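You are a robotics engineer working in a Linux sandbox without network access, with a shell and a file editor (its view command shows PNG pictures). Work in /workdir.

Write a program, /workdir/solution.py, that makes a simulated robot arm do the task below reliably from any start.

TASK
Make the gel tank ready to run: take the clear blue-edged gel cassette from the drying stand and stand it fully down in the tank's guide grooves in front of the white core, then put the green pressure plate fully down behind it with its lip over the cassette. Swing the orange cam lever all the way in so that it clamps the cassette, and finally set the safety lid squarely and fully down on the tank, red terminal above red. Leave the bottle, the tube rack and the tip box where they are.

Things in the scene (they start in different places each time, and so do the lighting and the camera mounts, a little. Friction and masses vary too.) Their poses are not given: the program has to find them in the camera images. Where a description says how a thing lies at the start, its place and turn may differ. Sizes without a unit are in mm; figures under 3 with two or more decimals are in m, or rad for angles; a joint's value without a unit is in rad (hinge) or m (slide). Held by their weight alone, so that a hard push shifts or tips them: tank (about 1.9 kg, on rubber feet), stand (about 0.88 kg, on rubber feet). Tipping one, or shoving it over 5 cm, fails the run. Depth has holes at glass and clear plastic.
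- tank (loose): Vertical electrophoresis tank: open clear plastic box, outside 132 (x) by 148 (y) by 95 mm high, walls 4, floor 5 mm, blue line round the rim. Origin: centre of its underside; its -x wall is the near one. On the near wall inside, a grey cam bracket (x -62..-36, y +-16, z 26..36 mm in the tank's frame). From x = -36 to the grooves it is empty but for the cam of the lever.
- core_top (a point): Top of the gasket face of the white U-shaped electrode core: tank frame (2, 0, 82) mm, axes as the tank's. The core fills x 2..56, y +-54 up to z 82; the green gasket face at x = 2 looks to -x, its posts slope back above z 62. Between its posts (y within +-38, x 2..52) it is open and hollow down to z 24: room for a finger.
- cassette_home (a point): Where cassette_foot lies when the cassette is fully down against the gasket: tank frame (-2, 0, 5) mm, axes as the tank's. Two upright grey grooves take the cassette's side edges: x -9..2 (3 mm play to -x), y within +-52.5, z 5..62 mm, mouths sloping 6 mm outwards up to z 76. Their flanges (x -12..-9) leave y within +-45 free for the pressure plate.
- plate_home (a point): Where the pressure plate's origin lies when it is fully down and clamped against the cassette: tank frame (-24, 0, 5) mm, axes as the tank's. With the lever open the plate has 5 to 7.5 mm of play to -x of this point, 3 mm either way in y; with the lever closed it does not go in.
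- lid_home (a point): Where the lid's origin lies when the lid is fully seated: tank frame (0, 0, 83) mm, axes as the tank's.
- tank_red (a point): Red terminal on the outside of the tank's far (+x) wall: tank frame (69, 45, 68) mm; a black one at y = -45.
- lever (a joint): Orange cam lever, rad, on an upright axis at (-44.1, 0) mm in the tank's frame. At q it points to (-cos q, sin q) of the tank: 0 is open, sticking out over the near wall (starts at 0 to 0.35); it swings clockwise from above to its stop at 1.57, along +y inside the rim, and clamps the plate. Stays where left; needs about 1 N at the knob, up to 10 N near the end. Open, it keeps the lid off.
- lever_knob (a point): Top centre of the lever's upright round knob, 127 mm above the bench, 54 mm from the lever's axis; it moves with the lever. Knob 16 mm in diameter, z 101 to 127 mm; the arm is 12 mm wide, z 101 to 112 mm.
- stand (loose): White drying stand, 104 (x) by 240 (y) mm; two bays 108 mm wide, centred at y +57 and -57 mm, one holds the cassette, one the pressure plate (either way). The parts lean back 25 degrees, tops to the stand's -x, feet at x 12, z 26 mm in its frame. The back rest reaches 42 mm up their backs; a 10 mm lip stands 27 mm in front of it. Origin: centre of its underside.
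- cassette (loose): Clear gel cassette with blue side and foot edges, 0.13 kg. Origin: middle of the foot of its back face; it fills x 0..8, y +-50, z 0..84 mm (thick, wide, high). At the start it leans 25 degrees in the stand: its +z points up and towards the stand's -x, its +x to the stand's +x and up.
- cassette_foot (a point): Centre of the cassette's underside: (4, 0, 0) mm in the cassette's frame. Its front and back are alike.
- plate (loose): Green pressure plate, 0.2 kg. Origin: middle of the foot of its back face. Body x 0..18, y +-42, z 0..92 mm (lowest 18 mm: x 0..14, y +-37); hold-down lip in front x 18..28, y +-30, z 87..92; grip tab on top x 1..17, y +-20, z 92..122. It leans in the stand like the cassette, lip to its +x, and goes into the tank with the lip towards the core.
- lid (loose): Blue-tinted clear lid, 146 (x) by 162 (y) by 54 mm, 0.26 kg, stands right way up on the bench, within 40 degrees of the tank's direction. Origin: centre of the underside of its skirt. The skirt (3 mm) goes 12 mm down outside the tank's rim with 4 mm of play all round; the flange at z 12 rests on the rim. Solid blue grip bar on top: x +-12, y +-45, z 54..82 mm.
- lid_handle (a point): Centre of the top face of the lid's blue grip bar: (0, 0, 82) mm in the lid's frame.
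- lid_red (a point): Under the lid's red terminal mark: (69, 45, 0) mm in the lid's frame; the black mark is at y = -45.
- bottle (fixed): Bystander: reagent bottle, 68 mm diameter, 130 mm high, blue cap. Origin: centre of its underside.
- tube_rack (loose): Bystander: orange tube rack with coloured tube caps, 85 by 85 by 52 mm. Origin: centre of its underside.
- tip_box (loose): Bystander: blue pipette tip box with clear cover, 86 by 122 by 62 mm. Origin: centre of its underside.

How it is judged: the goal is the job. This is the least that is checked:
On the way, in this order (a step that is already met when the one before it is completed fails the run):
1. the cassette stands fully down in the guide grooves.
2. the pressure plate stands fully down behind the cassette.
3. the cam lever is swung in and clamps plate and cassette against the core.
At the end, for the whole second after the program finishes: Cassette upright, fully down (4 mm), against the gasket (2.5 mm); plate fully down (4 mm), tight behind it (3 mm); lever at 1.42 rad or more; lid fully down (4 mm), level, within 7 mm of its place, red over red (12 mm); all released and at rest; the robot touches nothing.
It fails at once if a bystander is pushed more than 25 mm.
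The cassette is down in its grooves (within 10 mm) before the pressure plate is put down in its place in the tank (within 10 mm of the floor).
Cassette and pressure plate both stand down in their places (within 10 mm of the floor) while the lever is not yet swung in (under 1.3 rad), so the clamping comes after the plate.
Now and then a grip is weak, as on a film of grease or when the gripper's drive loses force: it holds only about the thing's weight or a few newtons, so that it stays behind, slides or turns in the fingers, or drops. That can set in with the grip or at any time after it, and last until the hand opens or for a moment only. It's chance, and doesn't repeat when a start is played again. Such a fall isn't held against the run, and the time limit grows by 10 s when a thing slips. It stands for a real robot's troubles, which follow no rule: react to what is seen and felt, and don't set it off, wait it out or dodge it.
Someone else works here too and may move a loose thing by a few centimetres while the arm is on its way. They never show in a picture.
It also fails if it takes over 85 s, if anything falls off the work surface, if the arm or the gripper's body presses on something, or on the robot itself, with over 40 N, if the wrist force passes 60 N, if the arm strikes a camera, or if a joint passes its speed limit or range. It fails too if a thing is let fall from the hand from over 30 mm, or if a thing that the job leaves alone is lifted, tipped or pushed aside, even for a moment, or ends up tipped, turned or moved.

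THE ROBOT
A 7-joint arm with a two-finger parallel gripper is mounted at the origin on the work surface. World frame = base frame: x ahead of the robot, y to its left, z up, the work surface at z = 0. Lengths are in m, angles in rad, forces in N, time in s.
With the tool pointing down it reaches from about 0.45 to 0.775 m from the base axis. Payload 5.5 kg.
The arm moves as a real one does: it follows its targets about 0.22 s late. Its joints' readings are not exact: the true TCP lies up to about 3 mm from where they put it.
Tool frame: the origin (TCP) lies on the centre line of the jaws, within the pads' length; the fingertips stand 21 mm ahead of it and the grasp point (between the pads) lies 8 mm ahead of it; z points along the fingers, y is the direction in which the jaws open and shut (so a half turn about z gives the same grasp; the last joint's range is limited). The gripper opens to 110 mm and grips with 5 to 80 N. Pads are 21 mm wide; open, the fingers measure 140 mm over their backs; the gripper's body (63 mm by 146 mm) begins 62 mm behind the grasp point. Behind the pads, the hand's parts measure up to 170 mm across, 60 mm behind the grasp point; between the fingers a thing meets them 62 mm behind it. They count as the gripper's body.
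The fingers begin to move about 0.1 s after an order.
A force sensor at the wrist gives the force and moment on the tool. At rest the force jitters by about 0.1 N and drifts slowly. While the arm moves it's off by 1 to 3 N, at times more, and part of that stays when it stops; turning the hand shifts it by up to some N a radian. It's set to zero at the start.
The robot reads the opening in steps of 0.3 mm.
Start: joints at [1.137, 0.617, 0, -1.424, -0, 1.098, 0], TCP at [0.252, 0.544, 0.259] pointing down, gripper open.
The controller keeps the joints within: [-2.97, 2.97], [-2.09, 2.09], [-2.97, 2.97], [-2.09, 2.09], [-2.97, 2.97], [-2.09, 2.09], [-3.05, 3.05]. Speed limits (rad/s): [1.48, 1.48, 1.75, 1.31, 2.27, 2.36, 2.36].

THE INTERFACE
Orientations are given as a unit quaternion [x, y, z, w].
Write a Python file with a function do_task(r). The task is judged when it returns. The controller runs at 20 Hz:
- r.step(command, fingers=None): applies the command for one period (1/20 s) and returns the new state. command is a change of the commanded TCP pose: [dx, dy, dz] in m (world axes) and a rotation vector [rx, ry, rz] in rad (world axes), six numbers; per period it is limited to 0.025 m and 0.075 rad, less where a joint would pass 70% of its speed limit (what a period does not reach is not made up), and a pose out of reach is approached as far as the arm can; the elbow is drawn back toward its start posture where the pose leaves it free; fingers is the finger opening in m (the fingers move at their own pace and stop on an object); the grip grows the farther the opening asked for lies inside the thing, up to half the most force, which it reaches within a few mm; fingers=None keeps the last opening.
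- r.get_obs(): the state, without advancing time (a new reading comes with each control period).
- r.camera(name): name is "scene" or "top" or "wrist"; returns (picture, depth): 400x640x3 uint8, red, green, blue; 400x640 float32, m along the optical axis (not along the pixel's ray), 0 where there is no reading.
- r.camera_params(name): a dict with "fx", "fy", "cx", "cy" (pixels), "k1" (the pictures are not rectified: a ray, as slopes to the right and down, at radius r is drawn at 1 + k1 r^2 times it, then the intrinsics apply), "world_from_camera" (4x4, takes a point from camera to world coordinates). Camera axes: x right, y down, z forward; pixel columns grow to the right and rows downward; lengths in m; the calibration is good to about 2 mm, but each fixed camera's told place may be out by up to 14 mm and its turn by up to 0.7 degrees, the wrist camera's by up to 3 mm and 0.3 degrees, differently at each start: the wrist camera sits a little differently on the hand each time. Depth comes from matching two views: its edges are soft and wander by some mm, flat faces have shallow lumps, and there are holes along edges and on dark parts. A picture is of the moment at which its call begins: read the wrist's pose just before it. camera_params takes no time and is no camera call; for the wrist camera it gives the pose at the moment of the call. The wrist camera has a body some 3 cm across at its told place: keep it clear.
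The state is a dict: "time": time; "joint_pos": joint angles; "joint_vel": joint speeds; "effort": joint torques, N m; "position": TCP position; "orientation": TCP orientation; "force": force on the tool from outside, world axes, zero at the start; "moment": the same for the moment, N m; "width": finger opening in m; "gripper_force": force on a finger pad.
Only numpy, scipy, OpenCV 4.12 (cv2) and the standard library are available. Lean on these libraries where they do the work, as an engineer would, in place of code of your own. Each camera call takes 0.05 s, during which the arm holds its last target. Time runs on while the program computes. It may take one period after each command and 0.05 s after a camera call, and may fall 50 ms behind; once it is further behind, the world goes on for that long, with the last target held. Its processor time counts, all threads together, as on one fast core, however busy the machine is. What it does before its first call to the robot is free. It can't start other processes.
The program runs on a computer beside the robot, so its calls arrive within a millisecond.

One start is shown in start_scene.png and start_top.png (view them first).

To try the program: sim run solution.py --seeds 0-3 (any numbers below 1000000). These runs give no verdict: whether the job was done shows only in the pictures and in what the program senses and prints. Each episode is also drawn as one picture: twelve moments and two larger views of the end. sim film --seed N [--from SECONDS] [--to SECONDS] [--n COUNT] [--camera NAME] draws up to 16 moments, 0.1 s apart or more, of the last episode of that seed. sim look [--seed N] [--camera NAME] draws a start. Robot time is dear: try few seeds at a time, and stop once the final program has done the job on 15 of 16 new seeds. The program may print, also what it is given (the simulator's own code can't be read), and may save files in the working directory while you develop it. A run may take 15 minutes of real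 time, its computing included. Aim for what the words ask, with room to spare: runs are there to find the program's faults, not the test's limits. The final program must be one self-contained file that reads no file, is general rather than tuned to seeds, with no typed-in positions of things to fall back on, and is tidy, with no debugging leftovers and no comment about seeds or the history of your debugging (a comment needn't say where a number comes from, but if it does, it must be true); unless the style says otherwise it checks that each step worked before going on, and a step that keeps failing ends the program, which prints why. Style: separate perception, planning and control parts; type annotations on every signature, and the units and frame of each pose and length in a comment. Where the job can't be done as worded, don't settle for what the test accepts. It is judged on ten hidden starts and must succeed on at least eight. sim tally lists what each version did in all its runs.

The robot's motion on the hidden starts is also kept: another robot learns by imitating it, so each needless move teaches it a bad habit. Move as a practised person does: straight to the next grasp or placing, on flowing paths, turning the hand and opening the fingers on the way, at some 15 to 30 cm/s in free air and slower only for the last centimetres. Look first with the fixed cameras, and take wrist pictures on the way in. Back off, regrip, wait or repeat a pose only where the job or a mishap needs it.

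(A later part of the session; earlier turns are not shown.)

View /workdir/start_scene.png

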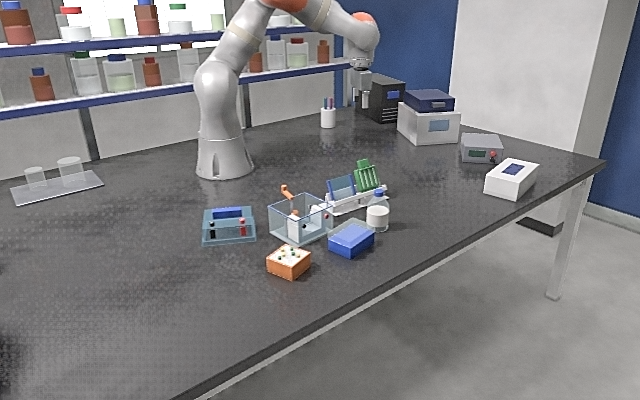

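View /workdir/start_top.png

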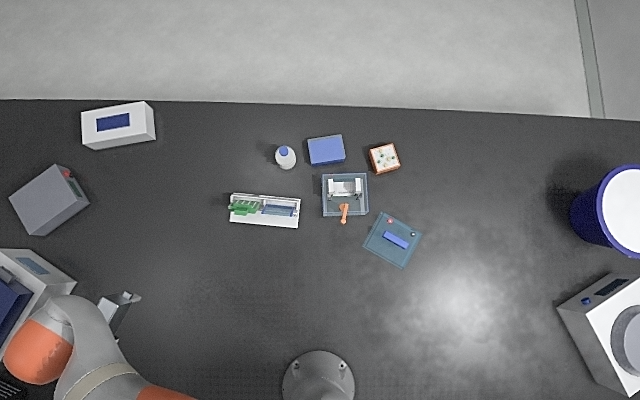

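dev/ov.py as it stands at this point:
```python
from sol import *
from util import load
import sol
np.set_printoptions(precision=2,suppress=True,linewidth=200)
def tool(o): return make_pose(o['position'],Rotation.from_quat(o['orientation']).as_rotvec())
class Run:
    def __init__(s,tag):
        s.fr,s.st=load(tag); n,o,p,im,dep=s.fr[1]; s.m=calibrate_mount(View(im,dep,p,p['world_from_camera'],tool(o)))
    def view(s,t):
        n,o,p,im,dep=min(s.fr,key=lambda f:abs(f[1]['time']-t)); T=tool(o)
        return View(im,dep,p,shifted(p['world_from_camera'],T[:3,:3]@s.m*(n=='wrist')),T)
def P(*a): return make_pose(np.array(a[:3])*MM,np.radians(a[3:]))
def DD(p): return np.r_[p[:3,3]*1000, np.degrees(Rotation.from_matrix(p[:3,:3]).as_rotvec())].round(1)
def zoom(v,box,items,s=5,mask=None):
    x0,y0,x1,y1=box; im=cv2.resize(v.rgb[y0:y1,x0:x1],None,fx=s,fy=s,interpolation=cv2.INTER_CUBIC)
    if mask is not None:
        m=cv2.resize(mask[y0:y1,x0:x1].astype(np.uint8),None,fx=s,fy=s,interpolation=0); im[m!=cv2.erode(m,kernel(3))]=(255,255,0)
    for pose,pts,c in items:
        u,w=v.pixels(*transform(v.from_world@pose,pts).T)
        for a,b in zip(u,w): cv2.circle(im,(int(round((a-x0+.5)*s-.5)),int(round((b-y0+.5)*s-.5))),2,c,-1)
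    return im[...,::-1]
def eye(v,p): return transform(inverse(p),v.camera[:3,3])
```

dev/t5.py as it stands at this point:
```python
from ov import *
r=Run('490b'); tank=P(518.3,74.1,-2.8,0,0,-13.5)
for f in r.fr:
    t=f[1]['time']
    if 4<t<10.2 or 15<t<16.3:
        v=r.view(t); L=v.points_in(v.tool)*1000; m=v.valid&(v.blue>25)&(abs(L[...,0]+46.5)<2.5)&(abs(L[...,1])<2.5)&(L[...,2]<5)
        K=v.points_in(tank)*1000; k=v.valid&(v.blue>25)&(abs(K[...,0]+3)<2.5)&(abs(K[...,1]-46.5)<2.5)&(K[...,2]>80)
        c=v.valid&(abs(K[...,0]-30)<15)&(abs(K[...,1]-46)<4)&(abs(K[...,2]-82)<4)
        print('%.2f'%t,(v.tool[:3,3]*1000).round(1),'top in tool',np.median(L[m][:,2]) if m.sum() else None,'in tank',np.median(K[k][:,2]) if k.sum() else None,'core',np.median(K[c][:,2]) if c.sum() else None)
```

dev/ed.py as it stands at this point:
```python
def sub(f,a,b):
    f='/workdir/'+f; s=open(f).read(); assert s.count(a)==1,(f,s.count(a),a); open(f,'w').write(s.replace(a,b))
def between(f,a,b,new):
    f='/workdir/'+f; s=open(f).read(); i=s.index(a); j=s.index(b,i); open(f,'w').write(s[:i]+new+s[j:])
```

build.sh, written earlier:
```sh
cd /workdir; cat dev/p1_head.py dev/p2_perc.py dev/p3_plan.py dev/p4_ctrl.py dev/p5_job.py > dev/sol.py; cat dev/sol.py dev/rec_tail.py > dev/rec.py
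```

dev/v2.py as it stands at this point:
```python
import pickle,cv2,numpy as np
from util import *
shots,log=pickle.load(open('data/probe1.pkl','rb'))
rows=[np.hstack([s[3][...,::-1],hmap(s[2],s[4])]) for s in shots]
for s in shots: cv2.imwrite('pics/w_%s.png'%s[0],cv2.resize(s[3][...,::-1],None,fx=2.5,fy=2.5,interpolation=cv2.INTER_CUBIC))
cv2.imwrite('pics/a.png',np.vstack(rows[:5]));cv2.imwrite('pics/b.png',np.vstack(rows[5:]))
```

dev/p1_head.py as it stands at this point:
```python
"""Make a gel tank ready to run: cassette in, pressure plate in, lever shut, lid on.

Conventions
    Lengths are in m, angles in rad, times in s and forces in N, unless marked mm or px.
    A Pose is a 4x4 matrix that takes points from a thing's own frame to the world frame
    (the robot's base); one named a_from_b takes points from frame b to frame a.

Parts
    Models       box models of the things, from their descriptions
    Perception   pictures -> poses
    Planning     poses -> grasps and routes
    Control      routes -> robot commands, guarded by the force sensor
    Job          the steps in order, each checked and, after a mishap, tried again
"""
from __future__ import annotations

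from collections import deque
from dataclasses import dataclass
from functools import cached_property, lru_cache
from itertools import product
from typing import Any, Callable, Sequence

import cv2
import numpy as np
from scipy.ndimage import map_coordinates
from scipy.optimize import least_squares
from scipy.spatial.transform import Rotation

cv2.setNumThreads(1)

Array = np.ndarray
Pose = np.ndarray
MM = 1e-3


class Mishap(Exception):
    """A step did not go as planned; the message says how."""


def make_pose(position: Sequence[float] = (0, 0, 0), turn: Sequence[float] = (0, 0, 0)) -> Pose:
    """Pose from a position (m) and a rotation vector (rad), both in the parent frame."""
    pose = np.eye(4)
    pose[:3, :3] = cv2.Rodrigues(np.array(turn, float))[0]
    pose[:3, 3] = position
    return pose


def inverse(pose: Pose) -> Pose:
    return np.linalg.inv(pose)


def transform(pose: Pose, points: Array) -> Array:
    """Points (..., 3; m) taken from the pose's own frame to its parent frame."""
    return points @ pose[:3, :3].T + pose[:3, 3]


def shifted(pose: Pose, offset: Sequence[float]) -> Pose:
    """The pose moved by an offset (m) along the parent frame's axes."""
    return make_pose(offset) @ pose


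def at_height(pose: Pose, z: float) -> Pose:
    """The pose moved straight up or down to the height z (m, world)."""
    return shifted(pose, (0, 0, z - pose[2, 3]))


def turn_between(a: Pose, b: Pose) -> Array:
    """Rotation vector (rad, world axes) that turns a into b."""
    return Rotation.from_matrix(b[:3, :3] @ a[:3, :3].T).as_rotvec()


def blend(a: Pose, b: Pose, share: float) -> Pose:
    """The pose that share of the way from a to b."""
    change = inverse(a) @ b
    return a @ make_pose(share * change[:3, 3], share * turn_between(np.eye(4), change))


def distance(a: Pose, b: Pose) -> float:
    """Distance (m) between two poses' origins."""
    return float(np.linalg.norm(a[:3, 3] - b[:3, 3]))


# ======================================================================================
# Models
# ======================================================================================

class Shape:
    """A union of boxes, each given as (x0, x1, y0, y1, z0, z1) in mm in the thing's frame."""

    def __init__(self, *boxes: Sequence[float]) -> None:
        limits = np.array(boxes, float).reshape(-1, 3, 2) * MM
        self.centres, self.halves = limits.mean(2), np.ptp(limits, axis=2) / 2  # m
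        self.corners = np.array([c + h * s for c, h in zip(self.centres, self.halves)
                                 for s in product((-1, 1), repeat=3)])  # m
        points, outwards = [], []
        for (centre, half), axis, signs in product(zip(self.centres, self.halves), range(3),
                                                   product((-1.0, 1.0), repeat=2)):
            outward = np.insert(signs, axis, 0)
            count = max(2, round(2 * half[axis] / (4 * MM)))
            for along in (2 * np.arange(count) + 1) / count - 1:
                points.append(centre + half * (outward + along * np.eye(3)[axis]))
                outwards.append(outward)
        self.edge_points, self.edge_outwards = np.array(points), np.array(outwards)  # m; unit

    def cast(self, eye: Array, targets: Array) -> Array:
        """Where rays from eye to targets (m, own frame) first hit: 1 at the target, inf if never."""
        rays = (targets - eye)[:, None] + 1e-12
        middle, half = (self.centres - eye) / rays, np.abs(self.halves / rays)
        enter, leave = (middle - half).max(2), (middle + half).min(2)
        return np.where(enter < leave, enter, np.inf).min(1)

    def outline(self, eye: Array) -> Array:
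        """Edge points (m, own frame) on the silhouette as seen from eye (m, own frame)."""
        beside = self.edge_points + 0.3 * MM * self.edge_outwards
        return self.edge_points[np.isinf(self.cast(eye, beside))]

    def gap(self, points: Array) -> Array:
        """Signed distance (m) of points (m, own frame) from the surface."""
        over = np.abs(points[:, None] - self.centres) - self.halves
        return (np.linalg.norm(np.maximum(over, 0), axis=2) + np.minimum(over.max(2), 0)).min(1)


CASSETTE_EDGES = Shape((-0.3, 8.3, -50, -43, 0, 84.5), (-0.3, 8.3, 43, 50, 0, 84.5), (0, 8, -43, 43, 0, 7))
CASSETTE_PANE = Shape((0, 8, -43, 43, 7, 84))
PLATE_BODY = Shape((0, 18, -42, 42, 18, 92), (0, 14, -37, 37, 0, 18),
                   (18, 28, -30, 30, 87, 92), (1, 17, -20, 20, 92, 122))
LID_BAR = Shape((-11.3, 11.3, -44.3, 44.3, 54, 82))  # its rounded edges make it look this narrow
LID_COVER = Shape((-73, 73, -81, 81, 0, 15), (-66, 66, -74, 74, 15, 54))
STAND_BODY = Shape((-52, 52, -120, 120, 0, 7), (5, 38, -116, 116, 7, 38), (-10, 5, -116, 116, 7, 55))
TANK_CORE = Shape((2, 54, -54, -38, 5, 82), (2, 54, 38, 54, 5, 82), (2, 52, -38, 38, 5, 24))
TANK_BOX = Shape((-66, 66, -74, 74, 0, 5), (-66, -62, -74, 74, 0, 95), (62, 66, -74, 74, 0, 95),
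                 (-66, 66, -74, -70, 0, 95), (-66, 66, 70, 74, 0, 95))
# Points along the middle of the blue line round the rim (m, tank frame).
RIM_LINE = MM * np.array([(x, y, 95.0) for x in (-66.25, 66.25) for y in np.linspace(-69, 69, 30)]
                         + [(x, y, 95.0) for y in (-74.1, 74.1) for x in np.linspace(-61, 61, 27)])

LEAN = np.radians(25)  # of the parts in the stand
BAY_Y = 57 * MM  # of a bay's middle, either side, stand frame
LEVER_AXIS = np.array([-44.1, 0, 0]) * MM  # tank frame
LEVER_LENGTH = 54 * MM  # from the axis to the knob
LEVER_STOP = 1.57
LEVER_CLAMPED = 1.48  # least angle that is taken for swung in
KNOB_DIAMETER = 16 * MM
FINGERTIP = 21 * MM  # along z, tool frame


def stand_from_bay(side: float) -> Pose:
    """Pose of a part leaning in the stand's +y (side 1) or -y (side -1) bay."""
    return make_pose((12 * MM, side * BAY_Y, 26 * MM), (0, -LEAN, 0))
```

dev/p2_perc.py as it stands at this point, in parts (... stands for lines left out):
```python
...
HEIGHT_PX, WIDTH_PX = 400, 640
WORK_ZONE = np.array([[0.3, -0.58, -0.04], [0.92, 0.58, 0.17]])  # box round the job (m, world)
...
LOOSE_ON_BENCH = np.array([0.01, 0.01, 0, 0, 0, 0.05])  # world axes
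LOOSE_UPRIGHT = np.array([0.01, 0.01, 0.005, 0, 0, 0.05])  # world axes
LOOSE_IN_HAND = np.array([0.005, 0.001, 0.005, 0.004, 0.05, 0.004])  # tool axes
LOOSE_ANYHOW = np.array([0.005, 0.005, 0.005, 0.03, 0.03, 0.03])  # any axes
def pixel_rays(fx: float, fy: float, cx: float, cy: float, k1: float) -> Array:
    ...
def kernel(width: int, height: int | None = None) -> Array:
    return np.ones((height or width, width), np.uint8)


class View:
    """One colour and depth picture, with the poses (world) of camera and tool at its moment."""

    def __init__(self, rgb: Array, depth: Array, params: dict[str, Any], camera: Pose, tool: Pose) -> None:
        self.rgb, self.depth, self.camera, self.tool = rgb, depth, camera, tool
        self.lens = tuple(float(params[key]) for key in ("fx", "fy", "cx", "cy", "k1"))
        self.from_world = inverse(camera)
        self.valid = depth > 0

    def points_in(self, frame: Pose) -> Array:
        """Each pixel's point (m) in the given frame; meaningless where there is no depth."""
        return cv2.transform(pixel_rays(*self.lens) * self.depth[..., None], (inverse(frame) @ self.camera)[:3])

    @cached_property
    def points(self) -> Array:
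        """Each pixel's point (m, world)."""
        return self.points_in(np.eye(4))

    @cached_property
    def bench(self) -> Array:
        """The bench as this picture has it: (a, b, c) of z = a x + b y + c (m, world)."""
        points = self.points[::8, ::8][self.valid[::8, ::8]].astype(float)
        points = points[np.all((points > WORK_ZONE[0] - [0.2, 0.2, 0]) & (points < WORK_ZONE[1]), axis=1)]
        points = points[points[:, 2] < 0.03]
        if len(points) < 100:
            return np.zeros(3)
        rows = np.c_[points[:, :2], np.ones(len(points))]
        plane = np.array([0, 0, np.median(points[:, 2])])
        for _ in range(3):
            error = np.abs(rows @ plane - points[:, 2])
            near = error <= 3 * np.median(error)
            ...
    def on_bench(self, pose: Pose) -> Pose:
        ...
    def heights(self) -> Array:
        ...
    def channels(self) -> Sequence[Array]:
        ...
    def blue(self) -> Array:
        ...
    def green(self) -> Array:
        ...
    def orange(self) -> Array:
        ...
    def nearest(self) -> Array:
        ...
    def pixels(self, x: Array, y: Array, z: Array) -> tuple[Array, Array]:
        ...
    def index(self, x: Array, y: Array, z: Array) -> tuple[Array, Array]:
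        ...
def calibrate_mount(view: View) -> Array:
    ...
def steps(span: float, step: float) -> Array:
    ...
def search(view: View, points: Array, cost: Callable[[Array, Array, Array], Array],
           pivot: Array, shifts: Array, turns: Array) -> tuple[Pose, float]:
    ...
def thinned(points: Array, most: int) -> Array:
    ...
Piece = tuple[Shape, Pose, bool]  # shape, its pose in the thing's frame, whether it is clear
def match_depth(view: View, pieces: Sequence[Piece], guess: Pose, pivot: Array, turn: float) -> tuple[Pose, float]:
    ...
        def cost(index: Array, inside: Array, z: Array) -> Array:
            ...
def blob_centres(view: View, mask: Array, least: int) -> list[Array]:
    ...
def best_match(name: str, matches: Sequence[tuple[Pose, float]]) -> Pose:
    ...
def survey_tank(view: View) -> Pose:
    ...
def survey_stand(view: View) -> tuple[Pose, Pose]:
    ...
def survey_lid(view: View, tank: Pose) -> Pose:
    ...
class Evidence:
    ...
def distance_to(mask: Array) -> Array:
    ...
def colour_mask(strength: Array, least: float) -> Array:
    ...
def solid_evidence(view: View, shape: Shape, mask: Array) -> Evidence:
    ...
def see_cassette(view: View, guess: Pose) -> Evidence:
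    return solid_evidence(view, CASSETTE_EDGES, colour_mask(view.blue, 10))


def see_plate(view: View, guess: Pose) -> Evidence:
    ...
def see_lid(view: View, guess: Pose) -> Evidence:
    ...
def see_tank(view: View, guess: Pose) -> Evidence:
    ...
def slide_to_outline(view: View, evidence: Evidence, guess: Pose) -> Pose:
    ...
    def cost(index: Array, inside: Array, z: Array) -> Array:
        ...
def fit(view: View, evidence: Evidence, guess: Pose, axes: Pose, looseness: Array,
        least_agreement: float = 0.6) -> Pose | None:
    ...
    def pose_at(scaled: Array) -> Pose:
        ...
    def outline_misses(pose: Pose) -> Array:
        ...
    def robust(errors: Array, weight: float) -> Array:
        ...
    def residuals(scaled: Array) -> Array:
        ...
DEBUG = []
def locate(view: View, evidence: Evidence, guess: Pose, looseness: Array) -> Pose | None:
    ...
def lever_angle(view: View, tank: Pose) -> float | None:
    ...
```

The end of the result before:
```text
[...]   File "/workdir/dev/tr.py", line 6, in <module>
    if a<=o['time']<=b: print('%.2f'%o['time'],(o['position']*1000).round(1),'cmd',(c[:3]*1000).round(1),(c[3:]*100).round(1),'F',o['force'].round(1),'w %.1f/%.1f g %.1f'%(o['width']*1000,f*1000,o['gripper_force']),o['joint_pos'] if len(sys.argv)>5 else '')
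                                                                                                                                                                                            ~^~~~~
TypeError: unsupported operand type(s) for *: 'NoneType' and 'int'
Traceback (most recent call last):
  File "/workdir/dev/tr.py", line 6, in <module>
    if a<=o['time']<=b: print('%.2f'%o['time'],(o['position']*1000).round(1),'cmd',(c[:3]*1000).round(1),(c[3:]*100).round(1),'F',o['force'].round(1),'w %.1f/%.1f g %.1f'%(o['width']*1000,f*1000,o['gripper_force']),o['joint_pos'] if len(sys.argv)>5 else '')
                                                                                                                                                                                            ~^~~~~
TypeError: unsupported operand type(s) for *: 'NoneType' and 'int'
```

```bash
cd /workdir; sed -i 's/f\*1000/(f or 0)*1000/' dev/tr.py; cat > dev/t5.py <<'E'
from ov import *
T=[]
for tag,ts,g in [('978b',(3.9,4.4,4.9,5.4),P(542,-450,22.5,-2.3,-24.9,-10)),('ad99',(3.6,3.85,4.35,4.9),P(550,-191,24.3,-1.5,-25,-6.6))]:
  r=Run(tag); R=[]
  for t in ts:
    v=r.view(t); ev=see_cassette(v,g); box=(290,130,410,325)
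    a=zoom(v,box,[(g,CASSETTE_EDGES.outline(eye(v,g)),(255,0,0))],s=4,mask=ev.distances<0); R.append(a)
  T.append(np.hstack(R))
  v=r.view(0); print([DD(x) for x in survey_stand(v)])
cv2.imwrite('pics/a.png',np.vstack(T))
E
python3 dev/t5.py
```

View /workdir/pics/a.png

```text
[array([ 536.7, -433.8,   15.7,   -1.5,  -25. ,   -6.8]), array([ 550.3, -320.6,   15.7,   -1.5,  -25. ,   -6.8])]
[array([ 545.8, -188.6,   11.3,   -0.7,  -25. ,   -3.4]), array([ 538.9, -302.4,   11.3,   -0.7,  -25. ,   -3.4])]
```

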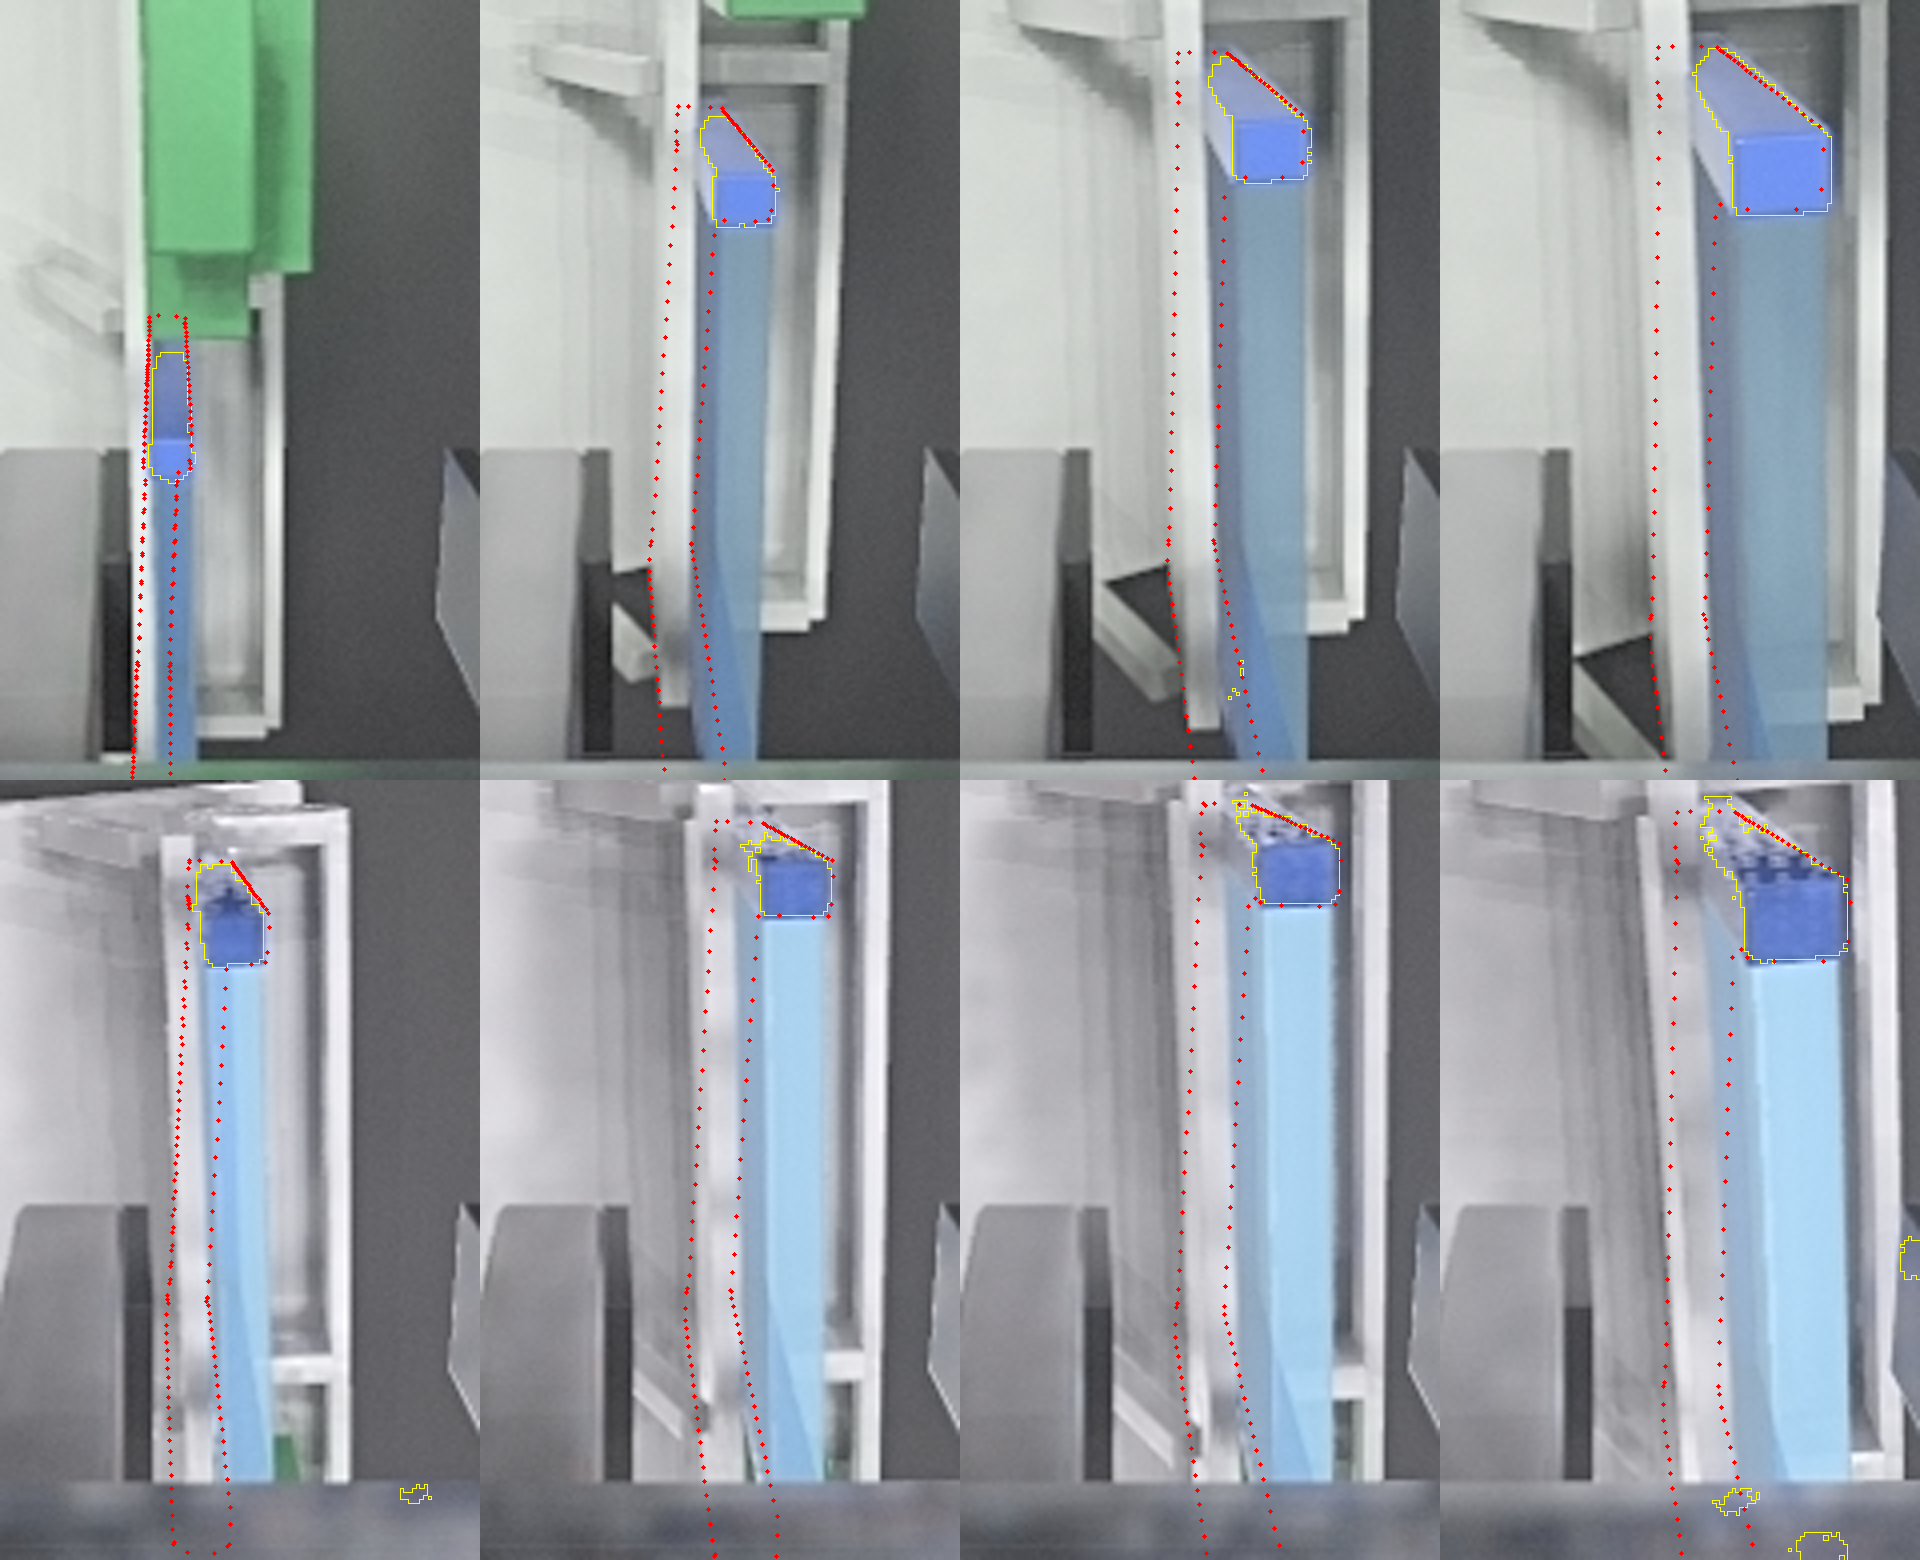

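```bash
cd /workdir/dev; python3 - <<'E'
from ed import *
sub('dev/p1_head.py',"CASSETTE_EDGES = Shape((-0.3, 8.3, -50, -43, 0, 84.5), (-0.3, 8.3, 43, 50, 0, 84.5), (0, 8, -43, 43, 0, 7))","CASSETTE_BODY = Shape((-0.2, 8.2, -50, 50, 0, 84.5))  # its blue edges stand a little proud")
P='dev/p2_perc.py'
sub(P,"    return solid_evidence(view, CASSETTE_EDGES, colour_mask(view.blue, 10))",'''    """The blue edges and tinted pane, and by their depth the edges' faces that reflections turn grey."""
    faces = cv2.inRange(view.points_in(guess), (-1.5 * MM, -52 * MM, 45 * MM), (9.5 * MM, 52 * MM, 84 * MM)) > 0
    mask = colour_mask(view.tint, 27) | (faces & view.valid & (view.tint > 5))
    return solid_evidence(view, CASSETTE_BODY, cv2.morphologyEx(mask.astype(np.uint8), cv2.MORPH_CLOSE, kernel(5)) > 0)''')
sub(P,'''    @cached_property
    def green''','''    @cached_property
    def tint(self) -> Array:
        """Strength of any blue, solid or clear."""
        r, _, b = self.channels
        return b - r

    @cached_property
    def green''')
E
sh build.sh; cd ..; cat > dev/t5.py <<'E'
from ov import *
T=[]
for tag,ts,i0 in [('978b',(3.9,4.15,4.4,4.9,5.4),0),('ad99',(3.35,3.6,3.85,4.35,4.9),0),('931d',(3.4,3.65,3.9,4.2,4.5),0),('2f16',(3.6,3.85,4.1,4.4,4.9),0)]:
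  r=Run(tag); R=[]; g=survey_stand(r.view(0))[0]
  for t in ts:
    v=r.view(t); g=shifted(v.on_bench(g),(0,0,.026)); ev=see_cassette(v,g); box=(290,110,418,325); DEBUG.clear()
    p=locate(v,ev,g,LOOSE_ON_BENCH); g=g if p is None else p; print(tag,t,p is not None,DD(g),DEBUG and DEBUG[-1][3:])
    a=zoom(v,box,[(g,ev.outline(eye(v,g)),(255,0,0))],s=3,mask=ev.distances<0); R.append(a)
  T.append(np.hstack(R))
cv2.imwrite('pics/a.png',np.vstack(T[:3]))
for tag,a,b in [('490b',5.0,8.3),('931d',4.8,8.2),('2f16',5.3,8.8)]:
  r=Run(tag); nom=inverse(part_from_tool(CASSETTE,np.pi/2)); held=nom
  for f in r.fr:
    t=f[1]['time']
    if a<t<b:
        v=r.view(t); g=v.tool@held; p=fit(v,see_cassette(v,g),g,v.tool@make_pose((0,0,GRASP_POINT)),LOOSE_IN_HAND)
        if p is not None: held=inverse(v.tool)@p
        print(tag,'%.2f'%t,DD(inverse(nom)@held),DEBUG[-1][3:])
T=[]
for tag,ts in [('931d',(25.25,25.75,26.0,26.25,26.75,28.3)),('2f16',(27.2,27.45,27.7,28,28.5,30.3))]:
  r=Run(tag)
  for t in ts:
    v=r.view(t); ev=see_tank(v,None); im=v.rgb.copy(); im[ev.distances==0]=(255,0,0); T.append(im[:340,:,::-1])
cv2.imwrite('pics/b.png',np.vstack([np.hstack(T[i:i+3]) for i in range(0,12,3)]))
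E
python3 dev/t5.py | sed 's/np.float64//g'
```

View /workdir/pics/a.png

View /workdir/pics/b.png

```text
978b 3.9 True [ 550.6 -411.9   22.3   -1.5  -25.    -6.9] ((0.92), (0.37))
978b 4.15 True [ 545.2 -449.2   22.2   -1.4  -25.    -6.4] ((0.96), (0.41))
978b 4.4 True [ 545.4 -448.6   22.4   -1.4  -25.    -6.3] ((1.0), (0.49))
978b 4.9 True [ 545.3 -448.9   22.4   -1.5  -25.    -6.7] ((1.0), (0.46))
978b 5.4 True [ 545.  -448.9   22.6   -1.6  -25.    -7.2] ((0.97), (0.35))
ad99 3.35 True [ 552.9 -189.2   24.8   -0.5  -25.    -2.2] ((0.97), (0.29))
ad99 3.6 True [ 553.8 -188.4   24.5   -0.2  -25.    -1. ] ((0.93), (0.42))
ad99 3.85 True [ 553.8 -189.2   24.5   -0.3  -25.    -1.4] ((0.93), (0.45))
ad99 4.35 True [ 553.9 -188.8   24.3   -0.3  -25.    -1.5] ((0.92), (0.4))
ad99 4.9 True [ 553.7 -189.    24.1   -0.4  -25.    -1.9] ((0.93), (0.31))
931d 3.4 True [ 577.1 -137.2   22.6   -0.2  -25.    -0.8] ((1.0), (0.53))
931d 3.65 True [ 576.5 -137.    22.8   -0.2  -25.    -0.7] ((1.0), (0.45))
931d 3.9 True [ 576.5 -136.7   22.9   -0.2  -25.    -0.7] ((1.0), (0.42))
931d 4.2 True [ 576.5 -136.9   23.    -0.2  -25.    -1. ] ((1.0), (0.36))
931d 4.5 True [ 576.4 -136.9   23.1   -0.2  -25.    -1.1] ((1.0), (0.34))
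2f16 3.6 True [ 621.  -337.9   23.    -1.6  -25.    -7.2] ((1.0), (0.61))
2f16 3.85 True [ 622.2 -335.8   22.8   -1.3  -25.    -5.7] ((1.0), (0.48))
2f16 4.1 True [ 620.5 -335.7   22.9   -1.8  -25.    -7.9] ((1.0), (0.3))
2f16 4.4 True [ 621.3 -335.3   22.9   -1.5  -25.    -6.7] ((1.0), (0.47))
2f16 4.9 True [ 621.1 -335.3   22.9   -1.7  -25.    -7.7] ((1.0), (0.34))
490b 5.08 [-0.2 -0.6  0.3  0.1  0.   0.1] ((1.0), (0.35))
490b 5.33 [-0.2 -0.7 -1.6  0.1  0.1  0.1] ((1.0), (0.35))
490b 5.58 [ 0.4 -1.  -1.9 -0.3 -0.3  0.2] ((1.0), (0.52))
490b 5.83 [ 0.5 -0.6 -1.9  0.1 -0.5  0.1] ((1.0), (0.51))
490b 6.08 [ 0.3 -0.7 -1.7 -0.  -0.4  0. ] ((1.0), (0.52))
490b 6.33 [ 0.  -0.4 -1.5  0.1 -0.2  0.1] ((1.0), (0.55))
490b 6.58 [-0.1 -0.3 -2.1  0.2  0.   0.1] ((1.0), (0.55))
490b 6.83 [-0.3 -0.4 -2.4  0.2  0.1 -0.1] ((0.8), (0.56))
490b 7.08 [-0.4 -1.3 -1.9 -0.5  0.  -0.1] ((0.81), (0.55))
490b 7.33 [-0.2 -1.2 -2.1 -0.4 -0.  -0. ] ((1.0), (0.54))
490b 7.58 [-0.5 -0.8 -2.5 -0.1  0.2 -0. ] ((1.0), (0.55))
490b 7.83 [-0.9 -0.5 -1.7  0.3  0.3 -0.1] ((1.0), (0.55))
490b 8.08 [-0.8 -0.6 -2.5  0.2  0.3 -0.1] ((1.0), (0.51))
931d 4.85 [-0.1  0.   0.7  0.4 -0.   0.1] ((1.0), (0.36))
931d 5.10 [-0.   0.   0.2  0.4 -0.   0.2] ((1.0), (0.37))
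931d 5.35 [ 0.6 -0.4  0.5 -0.  -0.3  0.3] ((1.0), (0.51))
931d 5.60 [ 0.8 -0.4  0.8  0.  -0.5  0.3] ((0.98), (0.49))
931d 5.85 [ 0.8 -0.2  1.4  0.2 -0.6  0.3] ((0.98), (0.5))
931d 6.10 [ 0.9 -0.2  1.2  0.2 -0.6  0.4] ((1.0), (0.54))
931d 6.35 [ 0.7 -0.8  1.9 -0.4 -0.5  0.3] ((0.98), (0.53))
931d 6.60 [ 0.9 -0.5  0.5 -0.3 -0.5  0.4] ((0.89), (0.54))
931d 6.85 [ 0.7 -0.   0.2  0.4 -0.5  0.4] ((1.0), (0.54))
931d 7.10 [ 0.7 -0.1 -0.1  0.4 -0.4  0.4] ((1.0), (0.54))
931d 7.35 [ 0.6 -0.4  0.1  0.2 -0.3  0.4] ((1.0), (0.55))
931d 7.60 [ 0.4 -0.3  0.5  0.2 -0.2  0.4] ((1.0), (0.54))
931d 7.85 [ 0.3 -0.1  0.5  0.3 -0.2  0.4] ((1.0), (0.54))
931d 8.10 [ 0.5  0.2 -0.3  0.7 -0.2  0.3] ((1.0), (0.46))
2f16 5.47 [-0.5 -0.5 -0.1 -0.2  0.   0.1] ((1.0), (0.34))
2f16 5.72 [-0.4 -0.2 -0.5 -0.1  0.   0.1] ((1.0), (0.35))
2f16 5.97 [ 0.3 -1.2 -0.4 -0.9 -0.2  0.3] ((1.0), (0.48))
2f16 6.22 [ 0.7 -0.2 -0.6 -0.1 -0.4  0.3] ((1.0), (0.49))
2f16 6.47 [ 0.8 -0.5 -0.4 -0.3 -0.5  0.3] ((1.0), (0.5))
2f16 6.72 [ 0.8  0.3 -0.8  0.3 -0.5  0.3] ((1.0), (0.5))
2f16 6.97 [ 0.5 -0.2  0.2 -0.1 -0.3  0.4] ((1.0), (0.54))
2f16 7.22 [ 0.4  0.2 -1.   0.2 -0.2  0.4] ((0.87), (0.54))
2f16 7.47 [ 0.4 -0.9  1.  -0.7 -0.2  0.2] ((0.85), (0.54))
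2f16 7.72 [ 0.3 -1.4  1.1 -1.  -0.4  0.3] ((0.94), (0.49))
2f16 7.97 [ 0.2 -0.3 -0.8 -0.1 -0.3  0.3] ((0.98), (0.53))
2f16 8.22 [-0.   0.2 -1.   0.3 -0.2  0.2] ((0.96), (0.54))
2f16 8.47 [-0.   0.2 -1.1  0.5 -0.1  0.1] ((0.94), (0.54))
2f16 8.72 [ 0.2  0.8 -1.3  0.8 -0.2  0.1] ((0.98), (0.44))
```

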